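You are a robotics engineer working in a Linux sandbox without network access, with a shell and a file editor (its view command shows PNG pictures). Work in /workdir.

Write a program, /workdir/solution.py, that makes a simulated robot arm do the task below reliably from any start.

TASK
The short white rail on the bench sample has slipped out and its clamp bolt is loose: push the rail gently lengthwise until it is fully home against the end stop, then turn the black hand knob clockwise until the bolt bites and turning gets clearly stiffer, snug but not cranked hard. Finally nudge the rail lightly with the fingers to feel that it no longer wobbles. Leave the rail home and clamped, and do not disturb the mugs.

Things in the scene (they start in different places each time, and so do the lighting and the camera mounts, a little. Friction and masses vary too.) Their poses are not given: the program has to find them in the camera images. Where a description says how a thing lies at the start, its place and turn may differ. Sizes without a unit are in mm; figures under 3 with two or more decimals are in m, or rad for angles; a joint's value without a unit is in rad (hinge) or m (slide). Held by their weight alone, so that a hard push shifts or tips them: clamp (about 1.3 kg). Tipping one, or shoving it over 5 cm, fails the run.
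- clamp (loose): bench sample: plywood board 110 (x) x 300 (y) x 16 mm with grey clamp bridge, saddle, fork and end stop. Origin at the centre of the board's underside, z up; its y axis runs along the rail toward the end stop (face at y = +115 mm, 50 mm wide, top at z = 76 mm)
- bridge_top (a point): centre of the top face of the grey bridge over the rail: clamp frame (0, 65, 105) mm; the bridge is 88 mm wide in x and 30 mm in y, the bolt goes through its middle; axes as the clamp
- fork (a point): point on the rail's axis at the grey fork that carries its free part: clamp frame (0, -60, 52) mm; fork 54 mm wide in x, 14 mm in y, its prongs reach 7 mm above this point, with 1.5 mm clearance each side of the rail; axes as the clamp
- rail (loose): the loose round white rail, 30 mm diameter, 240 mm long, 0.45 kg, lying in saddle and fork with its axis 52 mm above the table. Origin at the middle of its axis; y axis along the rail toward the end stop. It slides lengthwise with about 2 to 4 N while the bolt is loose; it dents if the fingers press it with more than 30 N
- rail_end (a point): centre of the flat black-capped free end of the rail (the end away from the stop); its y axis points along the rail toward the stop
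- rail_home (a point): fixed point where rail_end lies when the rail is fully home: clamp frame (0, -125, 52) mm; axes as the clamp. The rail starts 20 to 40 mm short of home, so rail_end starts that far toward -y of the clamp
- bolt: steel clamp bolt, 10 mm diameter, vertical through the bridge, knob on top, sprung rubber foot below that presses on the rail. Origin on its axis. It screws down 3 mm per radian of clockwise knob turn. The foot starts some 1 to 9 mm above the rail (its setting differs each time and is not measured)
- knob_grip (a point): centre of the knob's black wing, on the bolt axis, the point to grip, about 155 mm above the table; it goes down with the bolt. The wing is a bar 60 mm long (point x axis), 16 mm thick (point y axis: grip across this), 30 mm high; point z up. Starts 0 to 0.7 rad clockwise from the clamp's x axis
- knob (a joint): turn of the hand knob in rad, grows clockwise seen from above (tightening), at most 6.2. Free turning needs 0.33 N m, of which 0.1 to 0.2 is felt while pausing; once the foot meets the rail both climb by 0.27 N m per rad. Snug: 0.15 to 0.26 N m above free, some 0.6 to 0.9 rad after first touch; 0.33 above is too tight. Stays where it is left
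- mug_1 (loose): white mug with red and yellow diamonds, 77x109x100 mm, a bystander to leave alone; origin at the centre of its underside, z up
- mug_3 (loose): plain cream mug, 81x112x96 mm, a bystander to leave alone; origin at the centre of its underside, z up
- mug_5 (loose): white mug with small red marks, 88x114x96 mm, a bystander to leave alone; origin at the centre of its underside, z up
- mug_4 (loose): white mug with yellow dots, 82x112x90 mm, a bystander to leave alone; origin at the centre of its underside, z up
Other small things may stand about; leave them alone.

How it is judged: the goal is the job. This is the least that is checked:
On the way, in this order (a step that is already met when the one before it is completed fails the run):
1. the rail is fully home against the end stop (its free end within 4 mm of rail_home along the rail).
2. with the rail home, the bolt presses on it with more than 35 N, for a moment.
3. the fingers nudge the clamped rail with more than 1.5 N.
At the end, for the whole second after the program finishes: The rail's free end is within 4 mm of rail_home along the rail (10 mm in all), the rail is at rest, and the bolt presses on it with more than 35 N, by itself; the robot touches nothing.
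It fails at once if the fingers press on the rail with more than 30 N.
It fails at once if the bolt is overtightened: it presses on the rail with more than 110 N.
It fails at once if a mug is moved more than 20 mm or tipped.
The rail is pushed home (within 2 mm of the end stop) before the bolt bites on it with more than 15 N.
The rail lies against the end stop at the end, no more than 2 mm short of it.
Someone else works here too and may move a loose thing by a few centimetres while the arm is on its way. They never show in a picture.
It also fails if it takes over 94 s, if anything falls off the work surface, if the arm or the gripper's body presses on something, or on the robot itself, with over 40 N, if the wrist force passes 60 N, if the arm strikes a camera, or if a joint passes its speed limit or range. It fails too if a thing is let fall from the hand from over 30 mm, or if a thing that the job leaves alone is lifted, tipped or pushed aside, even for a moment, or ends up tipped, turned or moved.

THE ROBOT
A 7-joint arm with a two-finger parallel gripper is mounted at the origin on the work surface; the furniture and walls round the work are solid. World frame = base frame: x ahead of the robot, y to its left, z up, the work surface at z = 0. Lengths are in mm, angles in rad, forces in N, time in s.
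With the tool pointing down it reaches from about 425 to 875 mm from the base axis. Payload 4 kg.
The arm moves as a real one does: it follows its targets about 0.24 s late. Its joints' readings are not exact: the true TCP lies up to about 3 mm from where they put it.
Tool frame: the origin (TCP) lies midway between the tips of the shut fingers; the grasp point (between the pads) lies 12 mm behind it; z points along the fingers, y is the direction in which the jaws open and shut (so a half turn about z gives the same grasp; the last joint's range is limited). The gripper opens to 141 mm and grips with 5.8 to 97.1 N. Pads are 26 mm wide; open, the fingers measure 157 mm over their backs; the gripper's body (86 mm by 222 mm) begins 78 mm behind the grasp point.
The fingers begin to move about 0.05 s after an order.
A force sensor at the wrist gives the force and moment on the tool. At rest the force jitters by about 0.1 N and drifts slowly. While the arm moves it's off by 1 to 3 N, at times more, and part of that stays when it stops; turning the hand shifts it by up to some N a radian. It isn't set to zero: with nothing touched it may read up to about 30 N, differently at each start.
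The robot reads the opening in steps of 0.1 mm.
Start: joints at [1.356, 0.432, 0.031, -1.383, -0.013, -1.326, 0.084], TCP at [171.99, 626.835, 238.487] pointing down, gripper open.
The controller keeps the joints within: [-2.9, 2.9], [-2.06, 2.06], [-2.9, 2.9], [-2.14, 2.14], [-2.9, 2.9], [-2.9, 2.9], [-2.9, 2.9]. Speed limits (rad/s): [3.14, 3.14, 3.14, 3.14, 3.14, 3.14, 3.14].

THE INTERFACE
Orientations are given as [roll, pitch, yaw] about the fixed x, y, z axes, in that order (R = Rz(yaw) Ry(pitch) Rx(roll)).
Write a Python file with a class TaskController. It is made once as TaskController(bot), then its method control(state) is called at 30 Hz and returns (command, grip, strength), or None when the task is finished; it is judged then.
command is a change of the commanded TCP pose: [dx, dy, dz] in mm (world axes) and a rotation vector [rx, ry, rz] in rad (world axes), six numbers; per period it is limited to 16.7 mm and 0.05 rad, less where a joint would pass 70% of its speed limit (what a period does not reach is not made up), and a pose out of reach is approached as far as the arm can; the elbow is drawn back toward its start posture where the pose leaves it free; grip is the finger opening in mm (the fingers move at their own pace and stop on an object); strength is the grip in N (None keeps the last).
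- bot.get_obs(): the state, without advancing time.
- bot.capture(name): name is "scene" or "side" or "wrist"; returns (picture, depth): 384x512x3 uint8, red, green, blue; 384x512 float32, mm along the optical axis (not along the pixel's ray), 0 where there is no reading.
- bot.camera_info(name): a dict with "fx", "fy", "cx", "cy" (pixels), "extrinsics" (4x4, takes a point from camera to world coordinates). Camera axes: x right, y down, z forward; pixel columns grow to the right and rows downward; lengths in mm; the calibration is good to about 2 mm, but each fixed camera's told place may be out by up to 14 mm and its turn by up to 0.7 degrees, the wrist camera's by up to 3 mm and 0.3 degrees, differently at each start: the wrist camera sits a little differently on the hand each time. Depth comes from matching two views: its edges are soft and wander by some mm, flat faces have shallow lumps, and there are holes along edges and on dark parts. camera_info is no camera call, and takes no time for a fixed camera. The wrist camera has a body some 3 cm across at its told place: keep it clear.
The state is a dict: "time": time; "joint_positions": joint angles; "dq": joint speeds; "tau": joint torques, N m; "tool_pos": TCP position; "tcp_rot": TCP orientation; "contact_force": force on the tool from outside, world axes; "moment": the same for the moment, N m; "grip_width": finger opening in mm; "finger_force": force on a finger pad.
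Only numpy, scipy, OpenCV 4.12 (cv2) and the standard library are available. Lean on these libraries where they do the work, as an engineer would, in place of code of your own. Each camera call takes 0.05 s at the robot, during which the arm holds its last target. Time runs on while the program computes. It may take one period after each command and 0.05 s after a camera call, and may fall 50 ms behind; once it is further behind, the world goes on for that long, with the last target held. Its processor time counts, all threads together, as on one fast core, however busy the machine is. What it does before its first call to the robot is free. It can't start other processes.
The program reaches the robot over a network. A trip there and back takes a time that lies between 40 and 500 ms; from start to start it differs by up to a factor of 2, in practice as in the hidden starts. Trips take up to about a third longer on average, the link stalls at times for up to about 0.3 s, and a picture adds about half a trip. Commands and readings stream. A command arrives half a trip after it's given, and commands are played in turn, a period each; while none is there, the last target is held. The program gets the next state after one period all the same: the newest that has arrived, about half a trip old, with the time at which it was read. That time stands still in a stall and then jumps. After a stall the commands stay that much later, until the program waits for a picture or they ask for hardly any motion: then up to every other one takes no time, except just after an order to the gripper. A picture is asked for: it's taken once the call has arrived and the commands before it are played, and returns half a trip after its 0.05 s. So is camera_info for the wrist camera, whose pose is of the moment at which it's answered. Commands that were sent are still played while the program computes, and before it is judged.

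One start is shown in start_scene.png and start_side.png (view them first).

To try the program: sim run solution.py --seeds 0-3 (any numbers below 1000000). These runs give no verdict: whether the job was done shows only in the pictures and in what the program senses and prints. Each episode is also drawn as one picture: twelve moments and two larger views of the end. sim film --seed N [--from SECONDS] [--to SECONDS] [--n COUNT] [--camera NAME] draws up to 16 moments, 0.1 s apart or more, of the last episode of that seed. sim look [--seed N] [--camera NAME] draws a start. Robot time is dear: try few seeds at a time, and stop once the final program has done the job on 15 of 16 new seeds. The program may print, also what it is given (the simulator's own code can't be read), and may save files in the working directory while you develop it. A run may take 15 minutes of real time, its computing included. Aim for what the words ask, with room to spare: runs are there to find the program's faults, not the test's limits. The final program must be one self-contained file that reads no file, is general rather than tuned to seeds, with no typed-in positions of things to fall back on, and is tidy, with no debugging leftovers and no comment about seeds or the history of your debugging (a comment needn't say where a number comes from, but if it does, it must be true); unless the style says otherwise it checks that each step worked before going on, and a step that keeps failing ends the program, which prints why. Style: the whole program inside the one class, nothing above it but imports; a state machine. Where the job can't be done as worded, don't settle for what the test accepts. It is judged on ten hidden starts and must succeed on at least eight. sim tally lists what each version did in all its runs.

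View /workdir/start_scene.png

View /workdir/start_side.png

```bash
cd /workdir; ls -la; sim --help; sim run --help; sim look --help; sim film --help; nproc; python3 -c "import matplotlib; print(1)"
```

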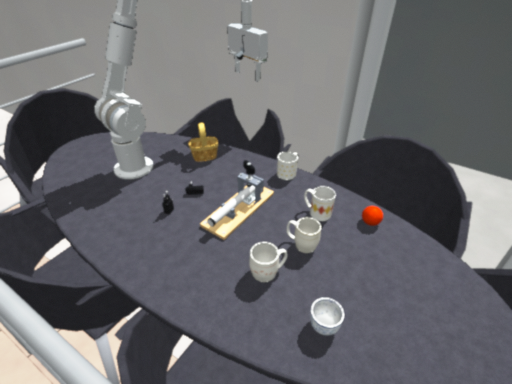

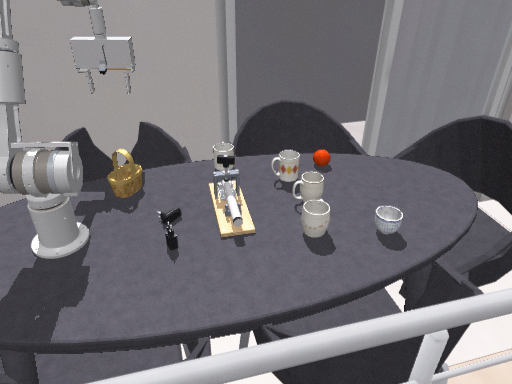

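```text
total 560
drwxr-xr-x  3 agent agent   4096 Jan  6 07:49 .
drwxr-xr-x 23 root  root    4096 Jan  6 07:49 ..
drwxr-xr-x  2 agent agent   4096 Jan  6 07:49 pics
-rw-r--r--  1 agent agent 254331 Jan  1  1970 start_scene.png
-rw-r--r--  1 agent agent 299797 Jan  1  1970 start_side.png
usage: sim [-h] {run,look,film,tally} ...

positional arguments:
  {run,look,film,tally}

options:
  -h, --help            show this help message and exit
usage: sim run [-h] [--seeds SEEDS] [--film] program

positional arguments:
  program

options:
  -h, --help     show this help message and exit
  --seeds SEEDS
  --film
usage: sim look [-h] [--seed SEED] [--camera CAMERA]

options:
  -h, --help       show this help message and exit
  --seed SEED
  --camera CAMERA
usage: sim film [-h] [--seed SEED] [--from START] [--to STOP] [--n N]
                [--camera CAMERA]

options:
  -h, --help       show this help message and exit
  --seed SEED
  --from START
  --to STOP
  --n N
  --camera CAMERA
4
Traceback (most recent call last):
  File "<string>", line 1, in <module>
    import matplotlib; print(1)
    ^^^^^^^^^^^^^^^^^
ModuleNotFoundError: No module named 'matplotlib'
```

```bash
cd /workdir; mkdir -p dev; cat > dev/cap.py <<'E'
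import numpy as np, pickle, time, os
class TaskController:
    def __init__(s, bot):
        s.bot=bot
    def control(s, st):
        d={'st':st}
        for n in ('scene','side','wrist'):
            t=s.bot.get_obs()['time']
            d[n]=s.bot.capture(n)+(s.bot.camera_info(n),)
            print(n,t,s.bot.get_obs()['time'])
        k=len([f for f in os.listdir('/workdir/dev') if f.startswith('cap_')])
        pickle.dump(d,open('/workdir/dev/cap_%d.pkl'%k,'wb'))
        print(st); print({n:d[n][2] for n in ('scene','side','wrist')})
        return None
E
sim run dev/cap.py --seeds 0; for s in 1 2 3 4 5 6; do sim look --seed $s; done; ls pics dev; sim tally
```

```text
seed 0: ran (1.93 s, 0.1 s of it while the program computed)
  peaks (forces smoothed over 0.04 s; joint_speed as a share of its limit): {'wrist_N': 0.02, 'joint_speed': 0.0}
  printed:
    scene 0.0 0.2167
    side 0.2167 0.375
    wrist 0.375 0.5917
    {'time': 0.0, 'joint_positions': array([ 1.35393575,  0.43251814,  0.03417288, -1.38341049, -0.01322732,
           -1.32692998,  0.0855972 ]), 'dq': array([-0.0011318 , -0.00089622, -0.00098314,  0.00041242,  0.00057292,
            0.00155255, -0.00021899]), 'tau': array([-2.60944733e-01, -4.40746229e+01, -2.11270005e+00,  1.88402877e+01,
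           -1.62129820e+00, -1.49938084e-01,  1.51355655e-02]), 'tool_pos': array([171.25361825, 626.86916308, 238.27002566]), 'tcp_rot': array([-3.14019627e+00,  1.14195079e-03,  1.30257536e+00]), 'contact_force': array([  5.86976657,  11.46472483, -19.2150893 ]), 'moment': array([ 0.29101872, -0.36094248, -0.12840057]), 'finger_force': 0.0, 'grip_width': 140.452}
    {'scene': {'fx': 331.9087461153275, 'fy': 331.9087461153275, 'cx': 250.37580122703622, 'cy': 193.44718984482157, 'extrinsics': array([[ 8.22924019e-01,  3.37526845e-01, -4.57024822e-01,
             1.09290234e+03],
           [ 5.67767332e-01, -5.18125509e-01,  6.39676648e-01,
            -7.07222758e+02],
           [-2.08881773e-02, -7.85889042e-01, -6.18014642e-01,
             8.10438093e+02],
           [ 0.00000000e+00,  0.00000000e+00,  0.00000000e+00,
             1.00000000e+00]])}, 'side': {'fx': 399.87367248963005, 'fy': 399.87367248963005, 'cx': 253.39324729595762, 'cy': 181.33989478918068, 'extrinsics': array([[ 9.58624200e-01, -1.66086530e-01,  2.31203173e-01,
             2.93721826e+02],
           [-2.83426184e-01, -4.80854451e-01,  8.29728025e-01,
            -1.08397877e+03],
           [-2.66315738e-02, -8.60926397e-01, -5.08031985e-01,
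             7.77186455e+02],
           [ 0.00000000e+00,  0.00000000e+00,  0.00000000e+00,
             1.00000000e+00]])}, 'wrist': {'fx': 293.6892124914854, 'fy': 293.6892124914854, 'cx': 256.1540423812116, 'cy': 186.35204468197728, 'extrinsics': array([[ 9.64418868e-01, -2.54977775e-01, -6.98754757e-02,
             1.82648227e+02],
           [-2.64378974e-01, -9.30201811e-01, -2.54614116e-01,
             7.10807463e+02],
           [-7.73531946e-05,  2.64028264e-01, -9.64514940e-01,
             4.34707510e+02],
           [ 0.00000000e+00,  0.00000000e+00,  0.00000000e+00,
             1.00000000e+00]])}}
1 run
picture: /workdir/pics/look_1.png
picture: /workdir/pics/look_2.png
picture: /workdir/pics/look_3.png
picture: /workdir/pics/look_4.png
picture: /workdir/pics/look_5.png
picture: /workdir/pics/look_6.png
dev:
cap.py
cap_0.pkl

pics:
look_1.png
look_2.png
look_3.png
look_4.png
look_5.png
look_6.png
version 1, dev/cap.py: 1 runs, on seeds 0; peak wrist force 0 N, highest fall 0 mm, largest shift of a thing to be left alone 0 mm
The program as it stands hasn't run.
```

```bash
cd /workdir; python3 -c "
import cv2,numpy as np,pickle
ims=[cv2.imread('pics/look_%d.png'%i) for i in range(1,7)]
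print(ims[0].shape)
cv2.imwrite('dev/m.png',np.vstack([np.hstack(ims[:3]),np.hstack(ims[3:])]) if ims[0].shape[1]<700 else np.vstack([np.hstack(ims[i:i+2]) for i in (0,2,4)]))
d=pickle.load(open('dev/cap_0.pkl','rb'))
r=[]
for n in ('scene','side','wrist'):
    im,dp,_=d[n]; c=cv2.applyColorMap(np.clip(dp/8,0,255).astype('u1'),cv2.COLORMAP_TURBO); c[dp==0]=0
    r.append(np.vstack([im[...,::-1],c]))
cv2.imwrite('dev/m2.png',np.hstack(r))
"
```

View /workdir/dev/m.png

View /workdir/dev/m2.png

```text
(384, 512, 3)
```

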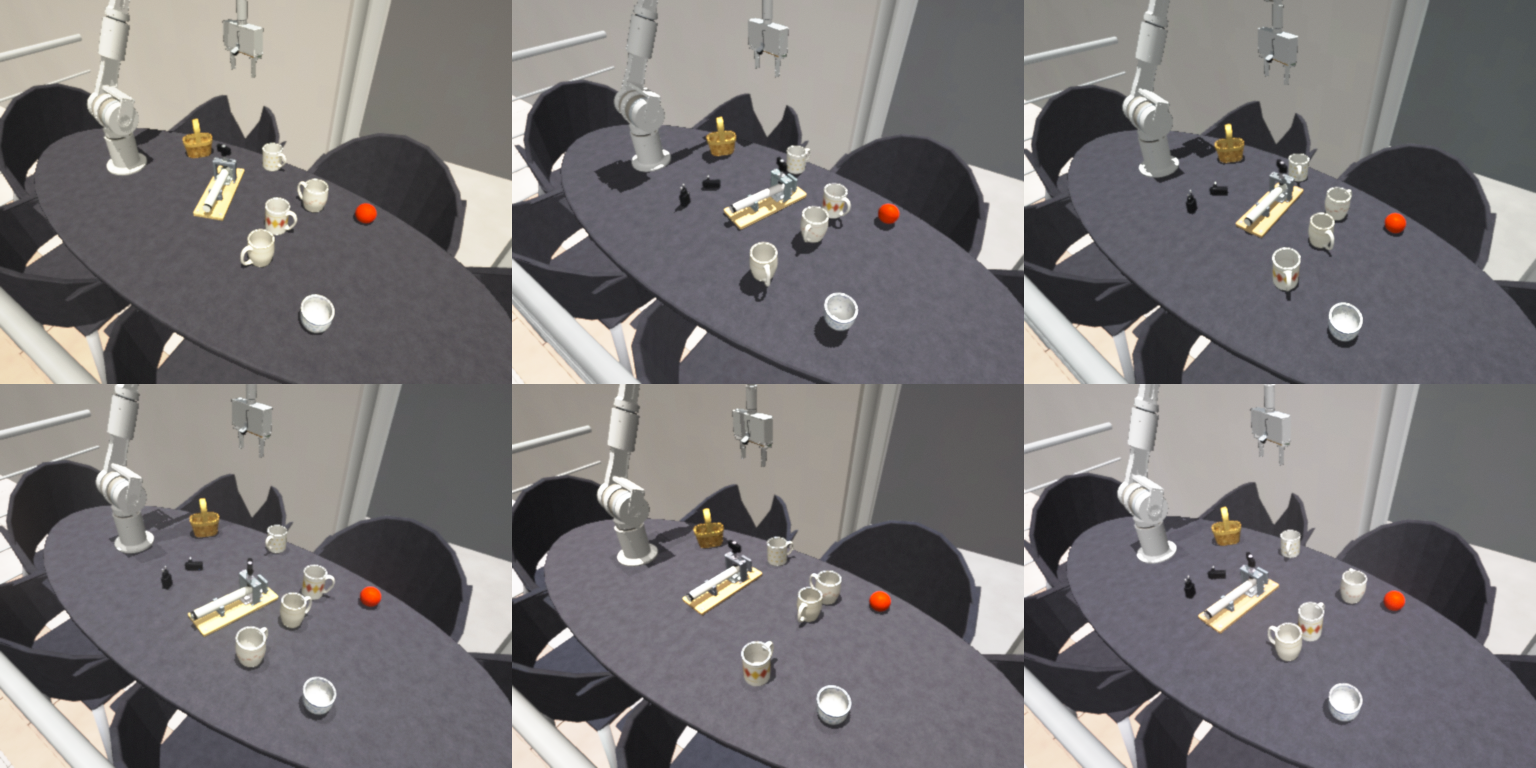

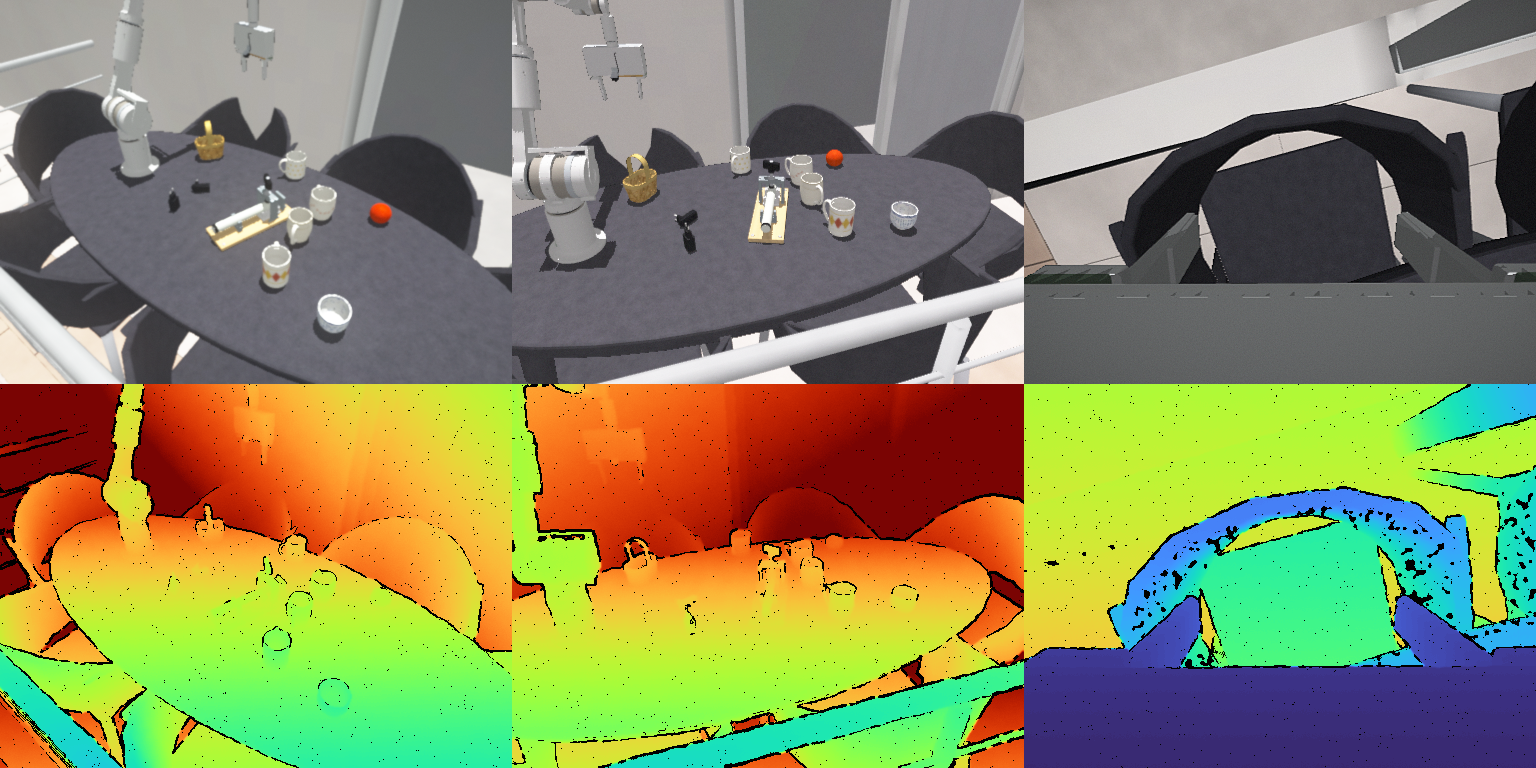

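```bash
cd /workdir; cat > dev/base.py <<'E'
import numpy as np, cv2, pickle
from scipy.spatial.transform import Rotation as Rot
def cloud(im,dp,ci):
    v,u=np.mgrid[:384,:512]
    P=np.stack([(u-ci['cx'])/ci['fx']*dp,(v-ci['cy'])/ci['fy']*dp,dp],-1)
    T=np.array(ci['extrinsics']); W=P@T[:3,:3].T+T[:3,3]; W[dp==0]=np.nan
    return W
def coarse(views):
    best=None
    pts=[];al=[]
    for im,dp,ci in views:
        W=cloud(im,dp,ci); h=cv2.cvtColor(im,cv2.COLOR_RGB2HSV)
        m=(h[...,0]>10)&(h[...,0]<35)&(h[...,1]>50)&(h[...,2]>70)&(W[...,2]>-10)&(W[...,2]<40)&(np.hypot(W[...,0],W[...,1])<1100)
        pts.append(W[m]); al.append(W[dp>0])
    p=np.vstack(pts); A=np.vstack(al)
    g=np.zeros((440,440),'u1'); ij=((p[:,:2]+1100)/5).astype(int); g[ij[:,1],ij[:,0]]=1
    g=cv2.morphologyEx(g,cv2.MORPH_CLOSE,np.ones((7,7),'u1'))
    n,l=cv2.connectedComponents(g); lab=l[ij[:,1],ij[:,0]]
    for k in range(1,n):
        q=p[lab==k,:2]
        if len(q)<100: continue
        c,(w,hh),a=cv2.minAreaRect(q.astype('f4')); a=np.radians(a)
        if w>hh: w,hh,a=hh,w,a+np.pi/2
        e=abs(w-110)+abs(hh-300)
        if best is None or e<best[0]: best=(e,np.array(c),a,w,hh)
    e,c,a,w,hh=best
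    x=(A[:,:2]-c)@[np.cos(a),np.sin(a)];y=(A[:,:2]-c)@[-np.sin(a),np.cos(a)]
    m=(abs(x)<45)&(abs(y)<140)&(A[:,2]>90)&(A[:,2]<190)
    if np.median(y[m])<0:a+=np.pi
    a=(a+np.pi)%(2*np.pi)-np.pi
    print('coarse',c,a,w,hh)
    return c,a
class Base:
    def __init__(s,bot):
        s.bot=bot; s.g=None; s.log=[]; s.D={}; s.grip=141; s.str=20; s.tag=''
    def control(s,st):
        s.st=st
        if s.g is None:
            s.p=np.array(st['tool_pos']); s.yaw=st['tcp_rot'][2]; s.g=s.main()
            R=Rot.from_euler('xyz',st['tcp_rot'])
        s.log.append(dict(st,cp=s.p.copy(),cyaw=s.yaw,tag=s.tag))
        try: c=next(s.g)
        except StopIteration:
            import os
            k=len([f for f in os.listdir('/workdir/dev') if f.startswith(s.name)])
            pickle.dump((s.D,s.log),open('/workdir/dev/%s%d.pkl'%(s.name,k),'wb'));return None
        return c,s.grip,s.str
    def step(s,d,dy=0):
        s.p=s.p+d; s.yaw+=dy
        return [*d,0,0,dy]
    def wait(s,t):
        for i in range(int(t*30)): yield s.step(np.zeros(3))
    def move(s,p,yaw=None,v=250,w=0.9):
        d=np.array(p)-s.p; dy=0 if yaw is None else yaw-s.yaw
        n=max(6,int(45*max(np.linalg.norm(d)/v,abs(dy)/w)))
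        u=np.linspace(0,1,n+1); u=np.diff(u*u*(3-2*u))
        for k in u: yield s.step(d*k,dy*k)
    def snap(s,n):
        return s.bot.capture(n)+(s.bot.camera_info(n),)
E
cat > dev/e1_body.py <<'E'
class TaskController(Base):
    name='e1_'
    def main(s):
        s.D['fixed']=[s.snap('scene'),s.snap('side')]
        c,a=coarse(s.D['fixed']); s.D['coarse']=(c,a)
        R=Rot.from_euler('z',a).as_matrix(); W=lambda x,y,z: R@[x,y,z]+[*c,0]
        yield from s.move(s.p+[30,-30,90])
        yield from s.move(W(0,-20,260),a,v=400)
        s.D['v']=[]
        for p,y in [(W(0,0,230),a),(W(0,-150,130),a),(W(0,65,230),a),(W(0,65,200),a+np.pi/2),(W(0,65,200),a+2.4)]:
            if p[2]>s.p[2]: yield from s.move([*s.p[:2],p[2]])
            yield from s.move([*p[:2],s.p[2]],y); yield from s.move(p); yield from s.wait(1)
            s.D['v'].append((s.snap('wrist'),s.bot.get_obs()))
        s.tag='turn'
        yield from s.move(s.p,a-2.2,w=0.9)
        yield from s.wait(1)
        s.D['v'].append((s.snap('wrist'),s.bot.get_obs()))
        s.grip=0
        yield from s.wait(2)
        s.D['v'].append((s.snap('wrist'),s.bot.get_obs()))
E
cat dev/base.py dev/e1_body.py > dev/e1.py; sim run dev/e1.py --seeds 0-1
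```

```text
seed 0: ran (31.47 s, 0.16 s of it while the program computed)
  peaks (forces smoothed over 0.04 s; joint_speed as a share of its limit): {'wrist_N': 2.03, 'joint_speed': 0.28}
  printed:
    coarse [606.00097656 -17.49629211] -0.3955981988613839 126.22125244140625 316.28814697265625
seed 1: ran (30.12 s, 0.16 s of it while the program computed)
  peaks (forces smoothed over 0.04 s; joint_speed as a share of its limit): {'wrist_N': 2.74, 'joint_speed': 0.29}
  printed:
    coarse [454.59594727  77.6746521 ] 0.3599338113333159 129.19256591796875 327.77252197265625
seed 0 drawn, picture: /workdir/pics/film_3_0.png
seed 1 drawn, picture: /workdir/pics/film_3_1.png
2 run
```

```bash
cd /workdir; cat > dev/plot.py <<'E'
import numpy as np, cv2
def plot(series,fn,W=1400,H=170):
    out=[]
    cols=[(0,0,220),(0,150,0),(220,0,0),(0,0,0)]
    for name,x,ys in series:
        im=np.full((H,W,3),255,'u1'); ys=np.atleast_2d(np.array(ys,float).T); x=np.array(x)
        lo,hi=np.nanmin(ys),np.nanmax(ys); hi+=1e-9
        X=60+(x-x.min())/(np.ptp(x)+1e-9)*(W-70)
        for f in np.linspace(0,1,5):
            y=int(H-15-f*(H-30)); cv2.line(im,(60,y),(W,y),(220,220,220)); cv2.putText(im,'%.4g'%(lo+f*(hi-lo)),(0,y+4),0,.4,(0,0,0))
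        for f in np.linspace(0,1,15):
            xx=int(60+f*(W-70)); cv2.line(im,(xx,15),(xx,H-15),(235,235,235)); cv2.putText(im,'%.4g'%(x.min()+f*np.ptp(x)),(xx-15,H-3),0,.35,(0,0,0))
        for y,c in zip(ys,cols):
            cv2.polylines(im,[np.c_[X,H-15-(y-lo)/(hi-lo)*(H-30)].astype('i4')],False,c)
        cv2.putText(im,name,(70,12),0,.5,(0,0,0)); out.append(im)
    cv2.imwrite(fn,np.vstack(out))
E
cd dev; python3 -c "
import pickle,cv2,numpy as np
from plot import plot
from scipy.spatial.transform import Rotation as Rot
D,L=pickle.load(open('e1_0.pkl','rb'))
r=[]
for (im,dp,ci),st in D['v']:
    from base import cloud
    z=cloud(im,dp,ci)[...,2]
    c=cv2.applyColorMap(np.clip(np.nan_to_num(z)*1.3+20,0,255).astype('u1'),cv2.COLORMAP_TURBO); c[dp==0]=0
    r.append(np.vstack([im[...,::-1],c]))
    T=np.eye(4);T[:3,:3]=Rot.from_euler('xyz',st['tcp_rot']).as_matrix();T[:3,3]=st['tool_pos']
    print(np.round(np.linalg.inv(T)@ci['extrinsics'],3)[:3].ravel(),np.round(st['joint_positions'],2),st['grip_width'])
cv2.imwrite('m.png',np.vstack([np.hstack(r[:3]),np.hstack(r[4:7])]))
S=[]
for k in (0,1):
  D,L=pickle.load(open('e1_%d.pkl'%k,'rb'))
  g=lambda k:np.array([l[k] for l in L]); t=g('time')
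  S+=[('F',t,g('contact_force')-g('contact_force')[0]),('M',t,g('moment')-g('moment')[0]),('yaw',t,np.c_[g('cyaw'),g('tcp_rot')[:,2],g('joint_positions')[:,6]]),('err',t,np.clip(g('tool_pos')-g('cp'),-3,3)),('tau7',t,g('tau')[:,6])]
plot(S,'m2.png',H=150)
"
```

View /workdir/dev/m.png

View /workdir/dev/m2.png

```text
Traceback (most recent call last):
  File "<string>", line 5, in <module>
    D,L=pickle.load(open('e1_0.pkl','rb'))
                    ~~~~^^^^^^^^^^^^^^^^^
FileNotFoundError: [Errno 2] No such file or directory: 'e1_0.pkl'
```

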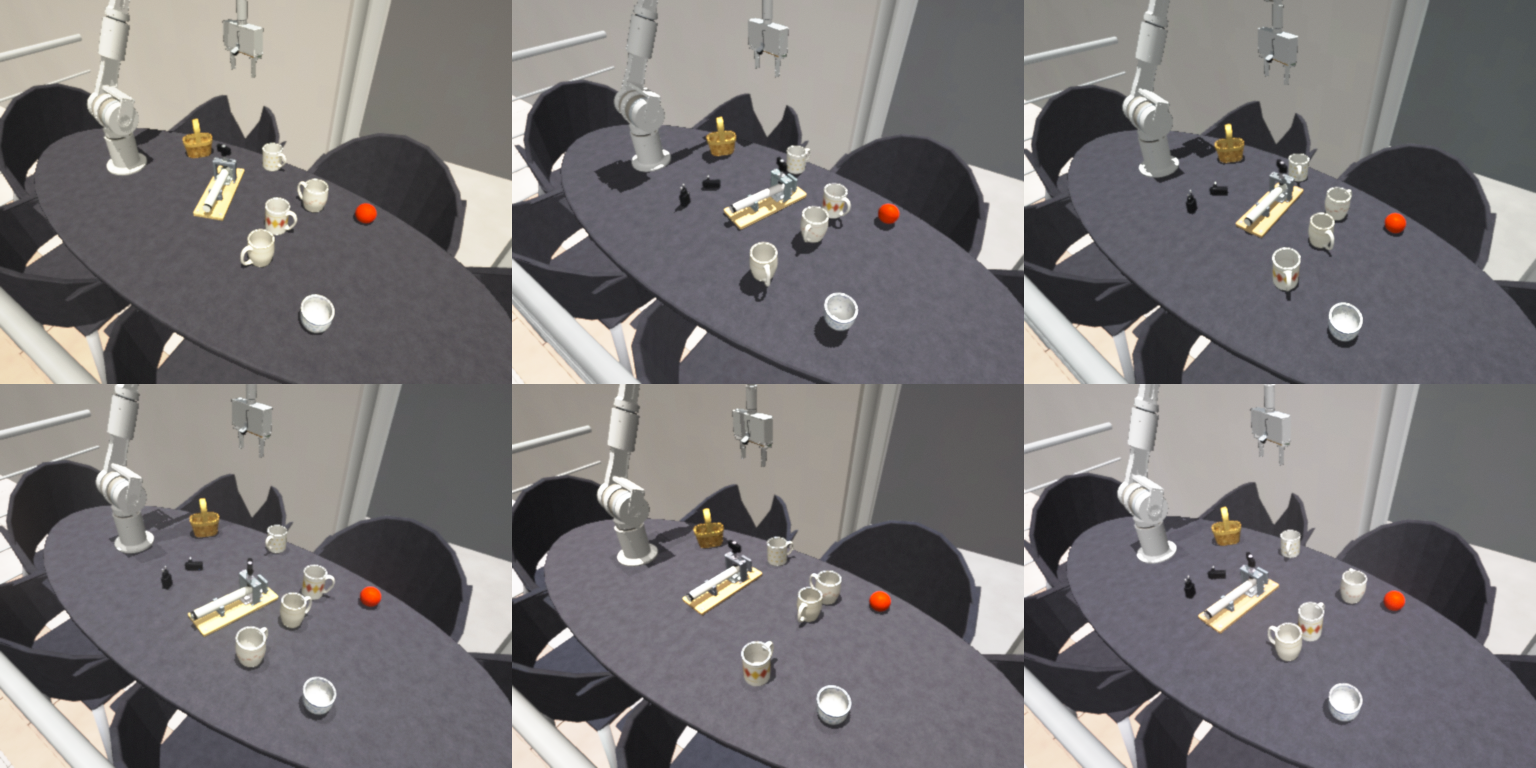

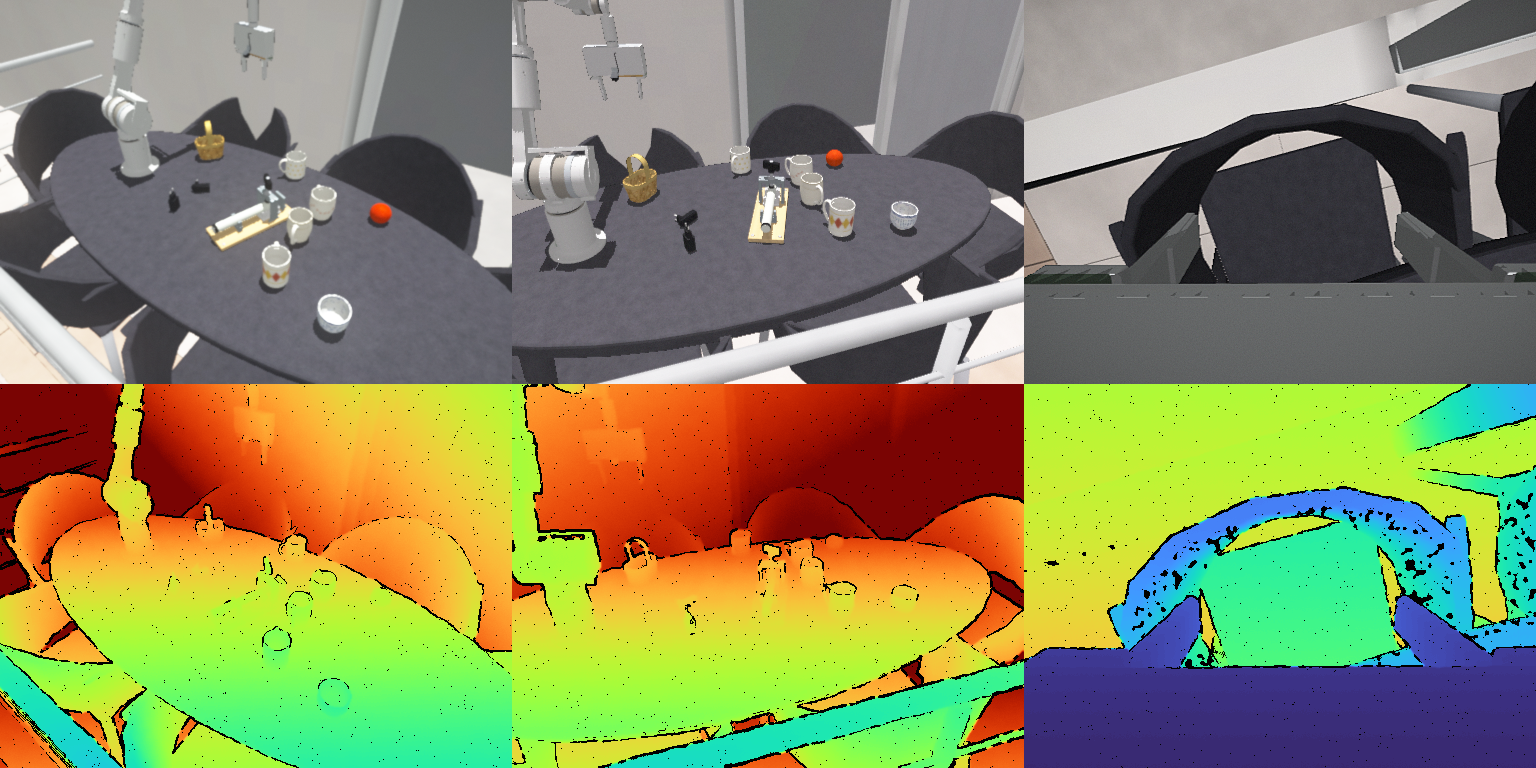

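```bash
cd /workdir/dev; ls; cat > v1.py <<'E'
import pickle,cv2,numpy as np,glob
from plot import plot
from scipy.spatial.transform import Rotation as Rot
fs=sorted(glob.glob('e1_*.pkl'))
D,L=pickle.load(open(fs[0],'rb'))
r=[]
for (im,dp,ci),st in D['v']:
    from base import cloud
    z=cloud(im,dp,ci)[...,2]
    c=cv2.applyColorMap(np.clip(np.nan_to_num(z)*1.3+20,0,255).astype('u1'),cv2.COLORMAP_TURBO); c[dp==0]=0
    r.append(np.vstack([im[...,::-1],c]))
    T=np.eye(4);T[:3,:3]=Rot.from_euler('xyz',st['tcp_rot']).as_matrix();T[:3,3]=st['tool_pos']
    print(np.round(np.linalg.inv(T)@ci['extrinsics'],3)[:3].ravel(),np.round(st['joint_positions'],2),st['grip_width'])
cv2.imwrite('m.png',np.vstack([np.hstack(r[:3]),np.hstack(r[4:7])]))
S=[]
for f in fs:
  D,L=pickle.load(open(f,'rb'))
  g=lambda k:np.array([l[k] for l in L]); t=g('time')
  S+=[('F',t,g('contact_force')-g('contact_force')[0]),('M',t,g('moment')-g('moment')[0]),('yaw',t,np.c_[g('cyaw'),g('tcp_rot')[:,2],g('joint_positions')[:,6]]),('err',t,np.clip(g('tool_pos')-g('cp'),-3,3)),('tau7',t,g('tau')[:,6])]
plot(S,'m2.png',H=150)
E
python3 v1.py
```

View /workdir/dev/m.png

View /workdir/dev/m2.png

```text
base.py
cap.py
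cap_0.pkl
e1.py
e1_1.pkl
e1_2.pkl
e1_body.py
m.png
m2.png
plot.py
[ 1.00000e-03 -9.65000e-01 -2.63000e-01  8.37060e+01  1.00000e+00
  0.00000e+00  1.00000e-03 -1.15420e+01 -1.00000e-03 -2.63000e-01
  9.65000e-01 -1.96442e+02] [ 0.53  0.14 -0.29 -1.81  0.04 -1.2  -0.13] 140.452
[ 1.00000e-03 -9.65000e-01 -2.63000e-01  8.37030e+01  1.00000e+00
  0.00000e+00  1.00000e-03 -1.15410e+01 -1.00000e-03 -2.63000e-01
  9.65000e-01 -1.96441e+02] [ 0.14  0.32 -0.2  -1.84  0.08 -0.99 -0.46] 140.452
[ 1.00000e-03 -9.65000e-01 -2.63000e-01  8.37050e+01  1.00000e+00
  0.00000e+00  1.00000e-03 -1.15430e+01 -1.00000e-03 -2.63000e-01
  9.65000e-01 -1.96442e+02] [ 0.45  0.08 -0.04 -1.87  0.   -1.2   0.05] 140.452
[ 1.00000e-03 -9.65000e-01 -2.63000e-01  8.37060e+01  1.00000e+00
  0.00000e+00  1.00000e-03 -1.15430e+01 -1.00000e-03 -2.63000e-01
  9.65000e-01 -1.96439e+02] [ 0.46  0.11 -0.05 -1.91  0.01 -1.13 -1.52] 140.452
[ 1.00000e-03 -9.65000e-01 -2.63000e-01  8.36520e+01  1.00000e+00
  0.00000e+00  1.00000e-03 -1.15150e+01 -1.00000e-03 -2.63000e-01
  9.65000e-01 -1.96432e+02] [ 0.46  0.11 -0.05 -1.91  0.01 -1.12 -2.35] 140.452
[ 1.0000e-03 -9.6500e-01 -2.6300e-01  8.3706e+01  1.0000e+00  0.0000e+00
  1.0000e-03 -1.1540e+01 -1.0000e-03 -2.6300e-01  9.6500e-01 -1.9644e+02] [ 0.62  0.14 -0.23 -1.88  0.03 -1.13  2.22] 140.452
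[ 1.00000e-03 -9.65000e-01 -2.63000e-01  8.37100e+01  1.00000e+00
  0.00000e+00  1.00000e-03 -1.15410e+01 -1.00000e-03 -2.63000e-01
  9.65000e-01 -1.96441e+02] [ 0.58  0.13 -0.18 -1.89  0.03 -1.13  2.23] 0.44399999999999995
```

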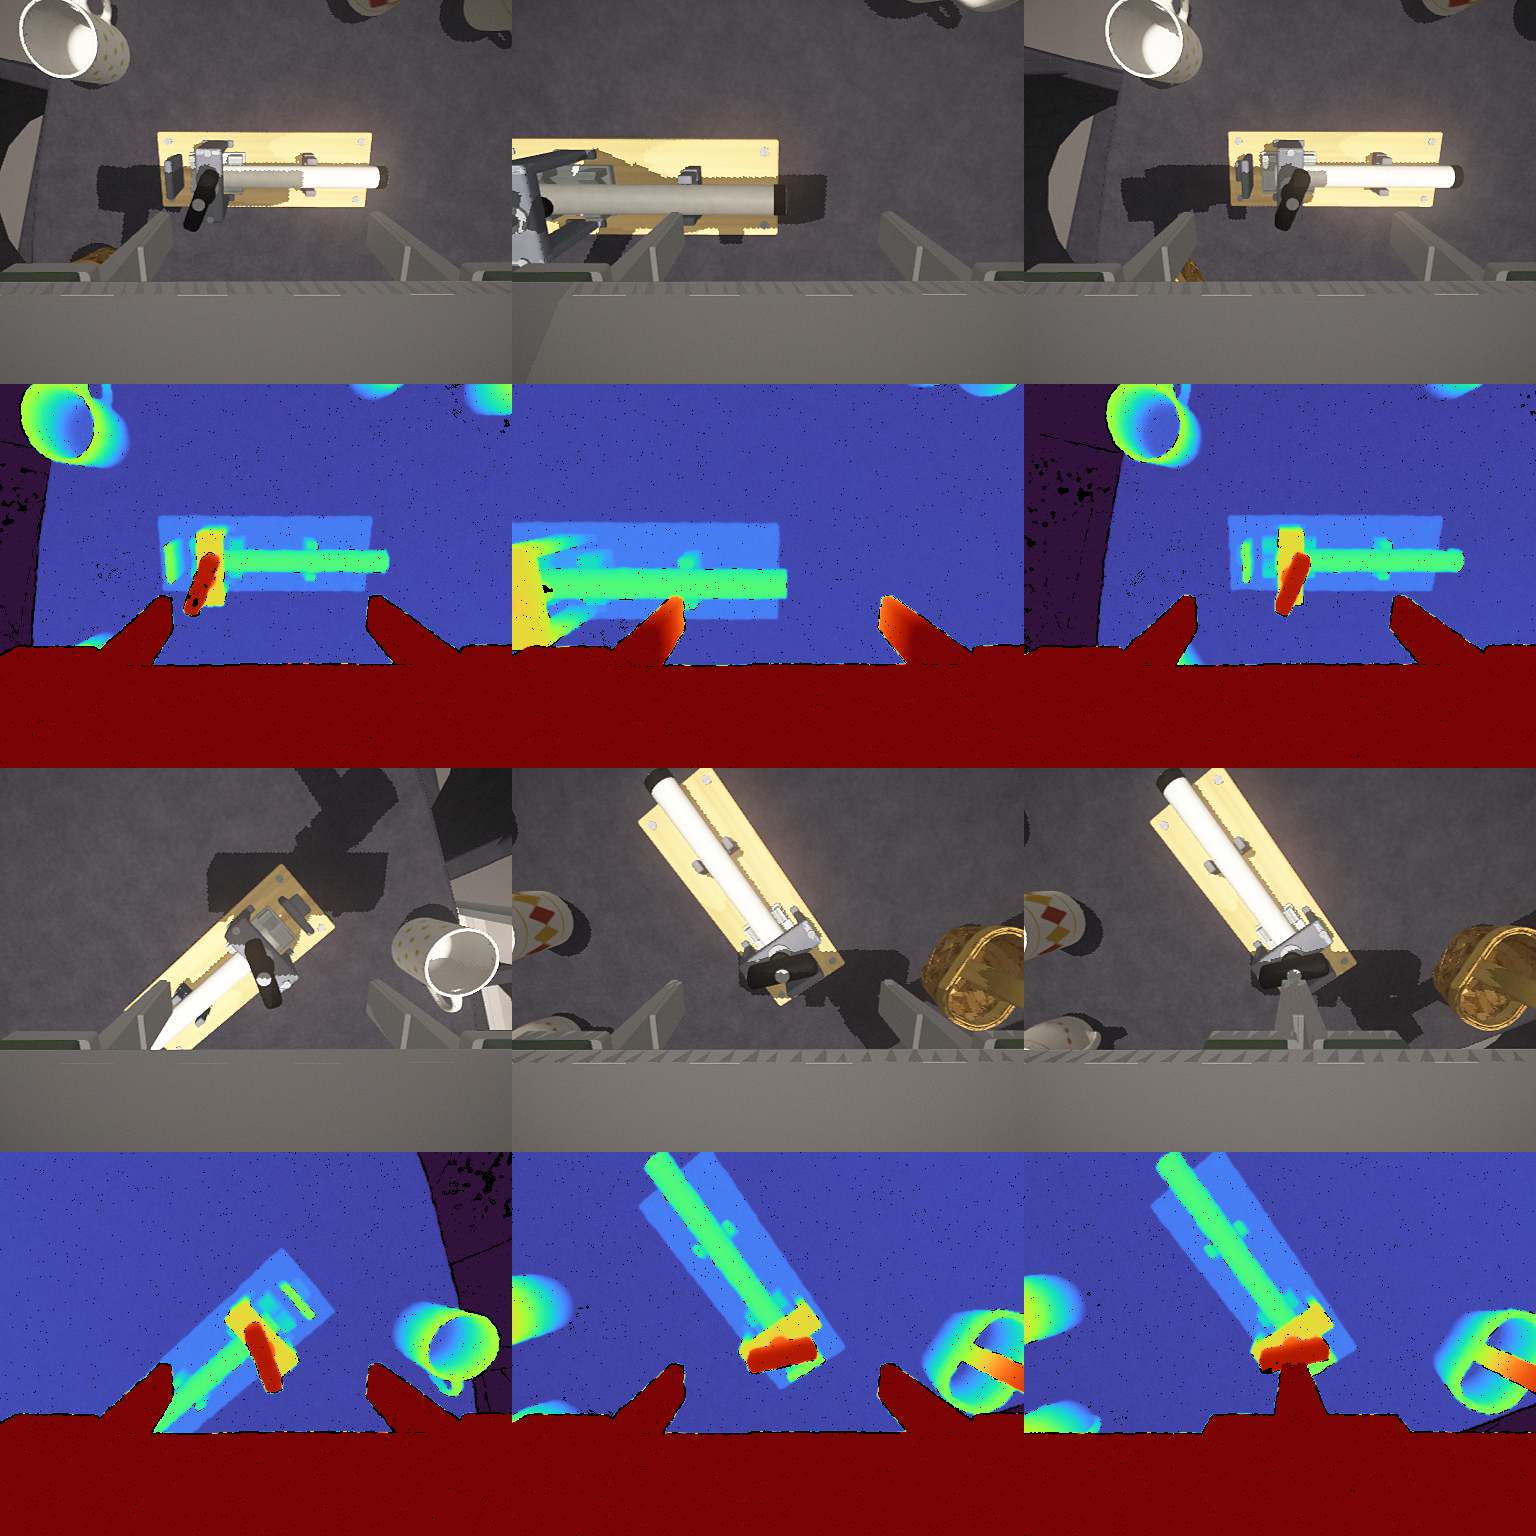

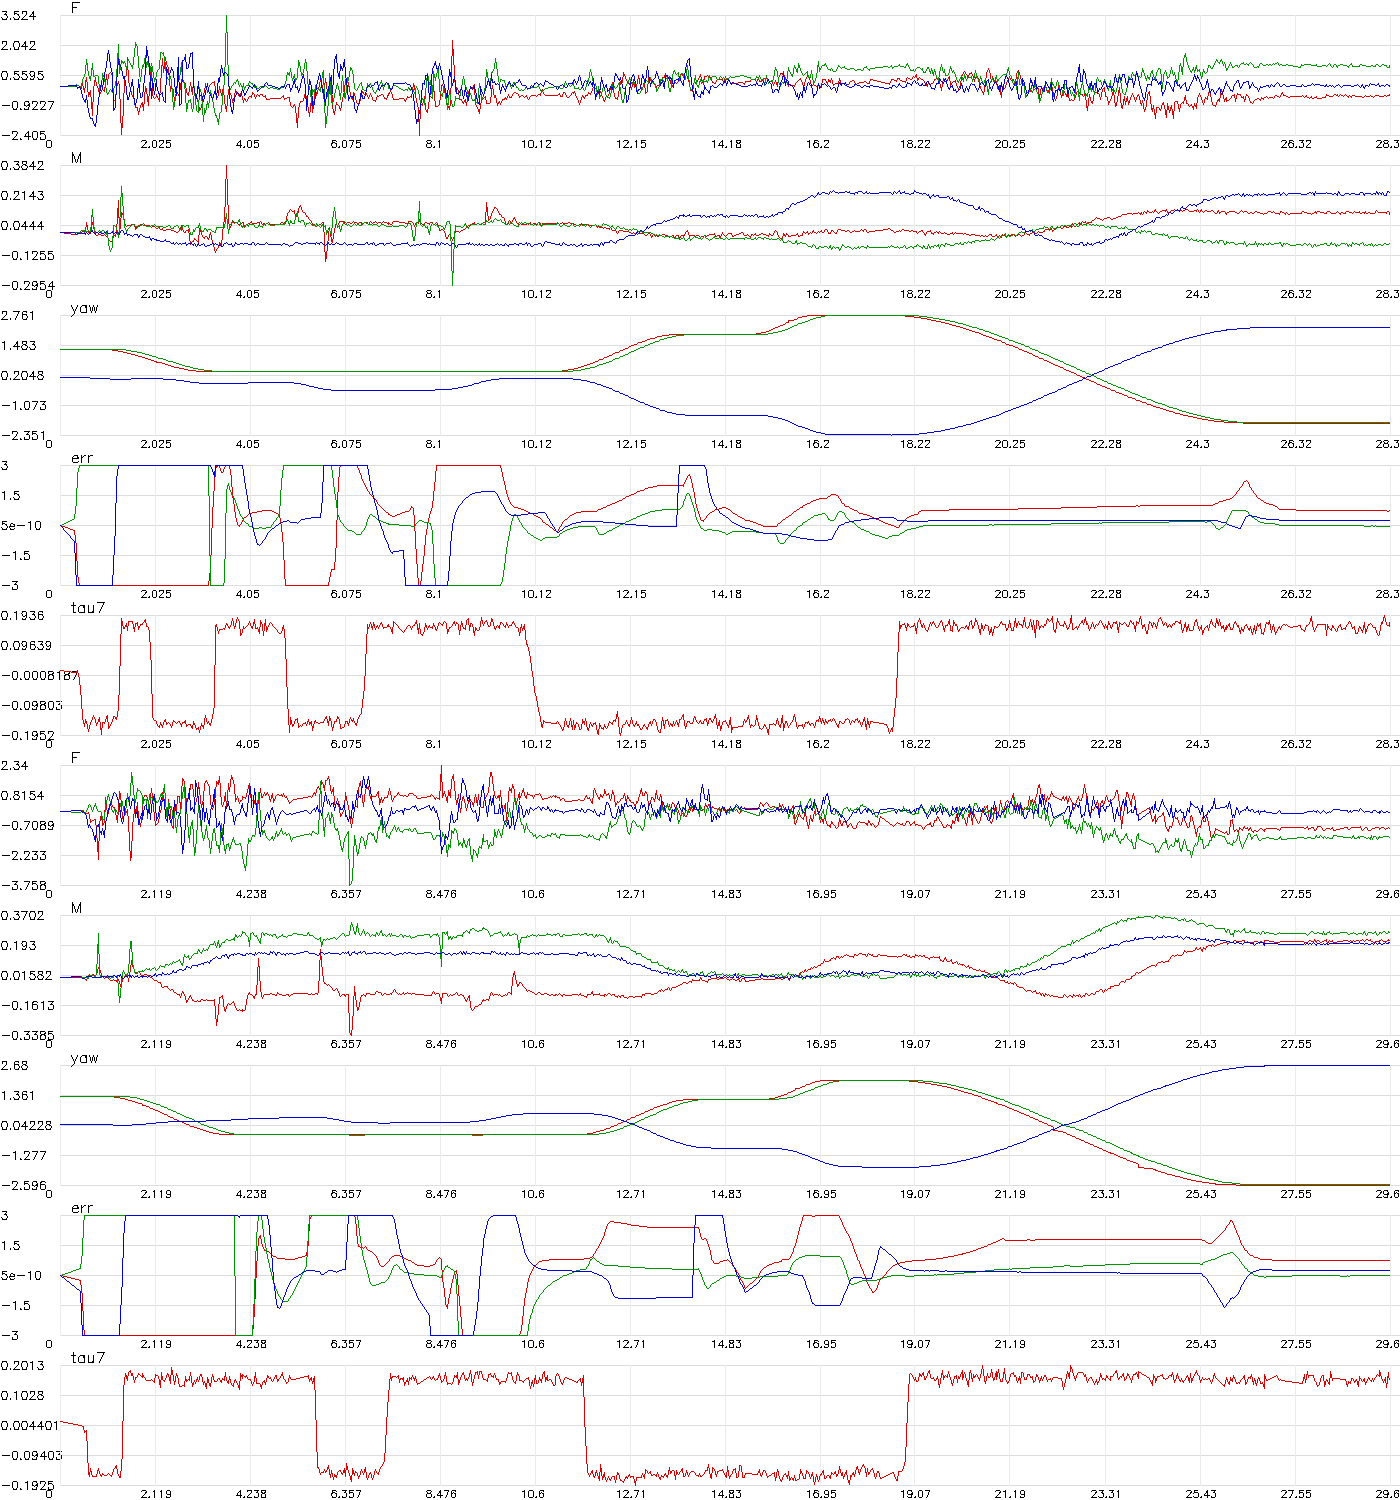

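```bash
cd /workdir/dev; cat > fine.py <<'E'
import numpy as np, cv2
from scipy.optimize import least_squares
from base import cloud
def rot(a): return np.array([[np.cos(a),-np.sin(a)],[np.sin(a),np.cos(a)]])
def level(view,c):
    im,dp,ci=view; W=cloud(*view)[::4,::4].reshape(-1,3); W=W[np.isfinite(W[:,2])]
    W=W[(abs(W[:,2])<9)&(np.linalg.norm(W[:,:2]-c,axis=1)<300)]
    A=np.c_[W[:,:2]-c,np.ones(len(W))]; m=np.ones(len(W),bool)
    for t in (3,1.5,1.5):
        k=np.linalg.lstsq(A[m],W[m,2],rcond=None)[0]; m=abs(A@k-W[:,2])<t
    return k
def ortho(view,c,a,z,xs,ys):
    im,dp,ci=view; T=np.array(ci['extrinsics'])
    X,Y=np.meshgrid(xs,ys); P=np.dstack([np.dstack([X,Y])@rot(a).T+c,np.full(X.shape,z)])
    Q=(P-T[:3,3])@T[:3,:3]
    return cv2.remap(im,(Q[...,0]/Q[...,2]*ci['fx']+ci['cx']).astype('f4'),(Q[...,1]/Q[...,2]*ci['fy']+ci['cy']).astype('f4'),cv2.INTER_LINEAR)
def board(view,c,a):
    im,dp,ci=view; W=cloud(*view); k=level(view,c)
    z=W[...,2]-(W[...,:2]-c)@k[:2]-k[2]
    top=((z>8)&(z<24)).astype('u1'); tab=(abs(z)<=8).astype('u1')
    T=np.array(ci['extrinsics'])
    pts=[]
    for ax in (0,1):
        z0,z1=z,np.roll(z,-1,ax)
        m=((z0-8)*(z1-8)<0)&(np.maximum(z0,z1)<20)&(np.minimum(z0,z1)>-4)
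        f=((8-z0)/(z1-z0))[m][:,None]
        pts.append(W[m]*(1-f)+np.roll(W,-1,ax)[m]*f)
    p=np.vstack(pts); 
    p=T[:3,3]+(p-T[:3,3])*((16+k[2]-T[2,3])/(p[:,2]-T[2,3]))[:,None]
    p=p[:,:2]
    def res(s):
        q=abs((p-s[:2])@rot(s[2]))-[55+s[3],150+s[4]]
        return q.max(1)
    s=np.r_[c,a,0,0]
    for sc in (10,3,1):
        s=least_squares(res,s,loss='cauchy',f_scale=sc,x_scale=[1,1,.01,1,1]).x
    r=res(s)
    return s,k,(abs(r)<2).sum(),len(r),r[abs(r)<3].std()
if __name__=='__main__':
    import pickle,glob
    np.set_printoptions(precision=3,suppress=True,linewidth=200)
    O=[]
    for f in sorted(glob.glob('e1_*.pkl')):
        D,L=pickle.load(open(f,'rb')); c,a=D['coarse']; print(c,a)
        for v,st in D['v']:
            s,k,*r=board(v,c,a); 
            W=cloud(*v); q=(W[...,:2]-s[:2])@rot(s[2]); z=W[...,2]-k[2]
            m=(np.hypot(q[...,0],q[...,1]-65)<40)&(z>140)&(z<185)
            out=''
            if m.sum()>100:
                top=np.percentile(z[m],70); m&=z>top-4
                cc,wh,an=cv2.minAreaRect(q[m].astype('f4')); out=(np.round(cc,1),np.round(wh,1),round(an,1),round(top,1))
            m=(abs(q[...,0])<8)&(z>55)&(z<72)&(q[...,1]<-70)&(q[...,1]>-200)
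            print(s,k,np.array(r),*out,np.percentile(q[m][:,1],0.3) if m.any() else 0,np.median(z[m]))
            O.append(ortho(v,s[:2],s[2],52+k[2],np.arange(-70,70,.5),np.arange(-190,170,.5))[::-1,:,::-1])
    cv2.imwrite('m.png',np.vstack([np.hstack(O[:6]),np.hstack(O[7:13])]))
E
python3 fine.py
```

View /workdir/dev/m.png

```text
[454.596  77.675] 0.3599338113333159
[456.336  61.261   0.358  -0.201  13.988] [-0.005 -0.003 -0.984] [ 506.    1646.       0.599] [ 0.7 79.7] [14.7 57.3] 68.5 168.6 -144.75458430886238 66.06741364909239
[-1351.464  4897.054     0.358    -0.071  5146.875] [-0.005 -0.001 -0.593] [544.    922.      0.503] 0 nan
[449.124 133.627   0.003  33.639  63.133] [-0.006 -0.004 -1.503] [ 198.    1896.       1.718] -127.53289076666073 63.73776096164451
[476.927 178.907   0.554  79.298 -24.946] [-0.003 -0.004 -1.032] [ 205.    2091.       1.694] 0 nan
[478.274   1.535   0.357  -0.423  74.637] [-0.001 -0.003 -0.844] [ 636.    1183.       0.523] 0 nan
[453.125  74.969   0.356  -0.589  -0.857] [-0.002 -0.001 -1.14 ] [ 740.    1616.       0.529] [ 0.4 63.7] [14.7 57.3] 68.2 168.4 -157.74551566887123 65.79325531113494
[453.158  75.031   0.358  -0.634  -0.845] [-0.002 -0.001 -1.107] [ 691.    1454.       0.488] [ 2.3 68.3] [24.5 56.9] 67.1 168.3 -157.16911829513194 65.7496864504214
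[606.001 -17.496] -0.3955981988613839
[ 2059.596 13915.822    -0.1      54.92  14013.273] [-0.004  0.003  0.696] [ 281.    2715.       1.632] 0 nan
[602.832 -31.997  -0.388  -0.567  -9.357] [-0.004  0.004  0.827] [ 560.    1059.       0.463] -138.23054850543292 65.24179284982492
[1865.794 4919.976   -0.242   45.511 5102.011] [-0.004  0.003  0.637] [ 226.    2903.       1.676] 0 nan
[675.721  35.018  -0.125  49.025  -5.257] [-0.005 -0.     1.402] [ 268.    2369.       1.669] -152.65647114616203 62.8126008049186
[594.565 -45.576  -0.591  10.979 133.578] [-0.006 -0.003  0.198] [ 150.    1683.       1.659] [ 4.  83.9] [19.3 73.3] 72.2 167.8 0 nan
[606.504 -21.823  -0.389  -0.632  -1.751] [-0.001 -0.002  0.485] [ 758.    1490.       0.505] [-0.2 63.9] [15.  57.2] 68.2 167.5 -145.8808762510887 65.85360686780035
[606.56  -21.664  -0.389  -0.694  -1.61 ] [-0.001 -0.002  0.536] [ 704.    1510.       0.507] [-0.1 64.1] [24.2 56.3] 56.2 167.6 -147.58449971193693 65.85247739067363
numpy/_core/fromnumeric.py:3860: RuntimeWarning: Mean of empty slice.
  return _methods._mean(a, axis=axis, dtype=dtype,
numpy/_core/_methods.py:144: RuntimeWarning: invalid value encountered in scalar divide
  ret = ret.dtype.type(ret / rcount)
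```

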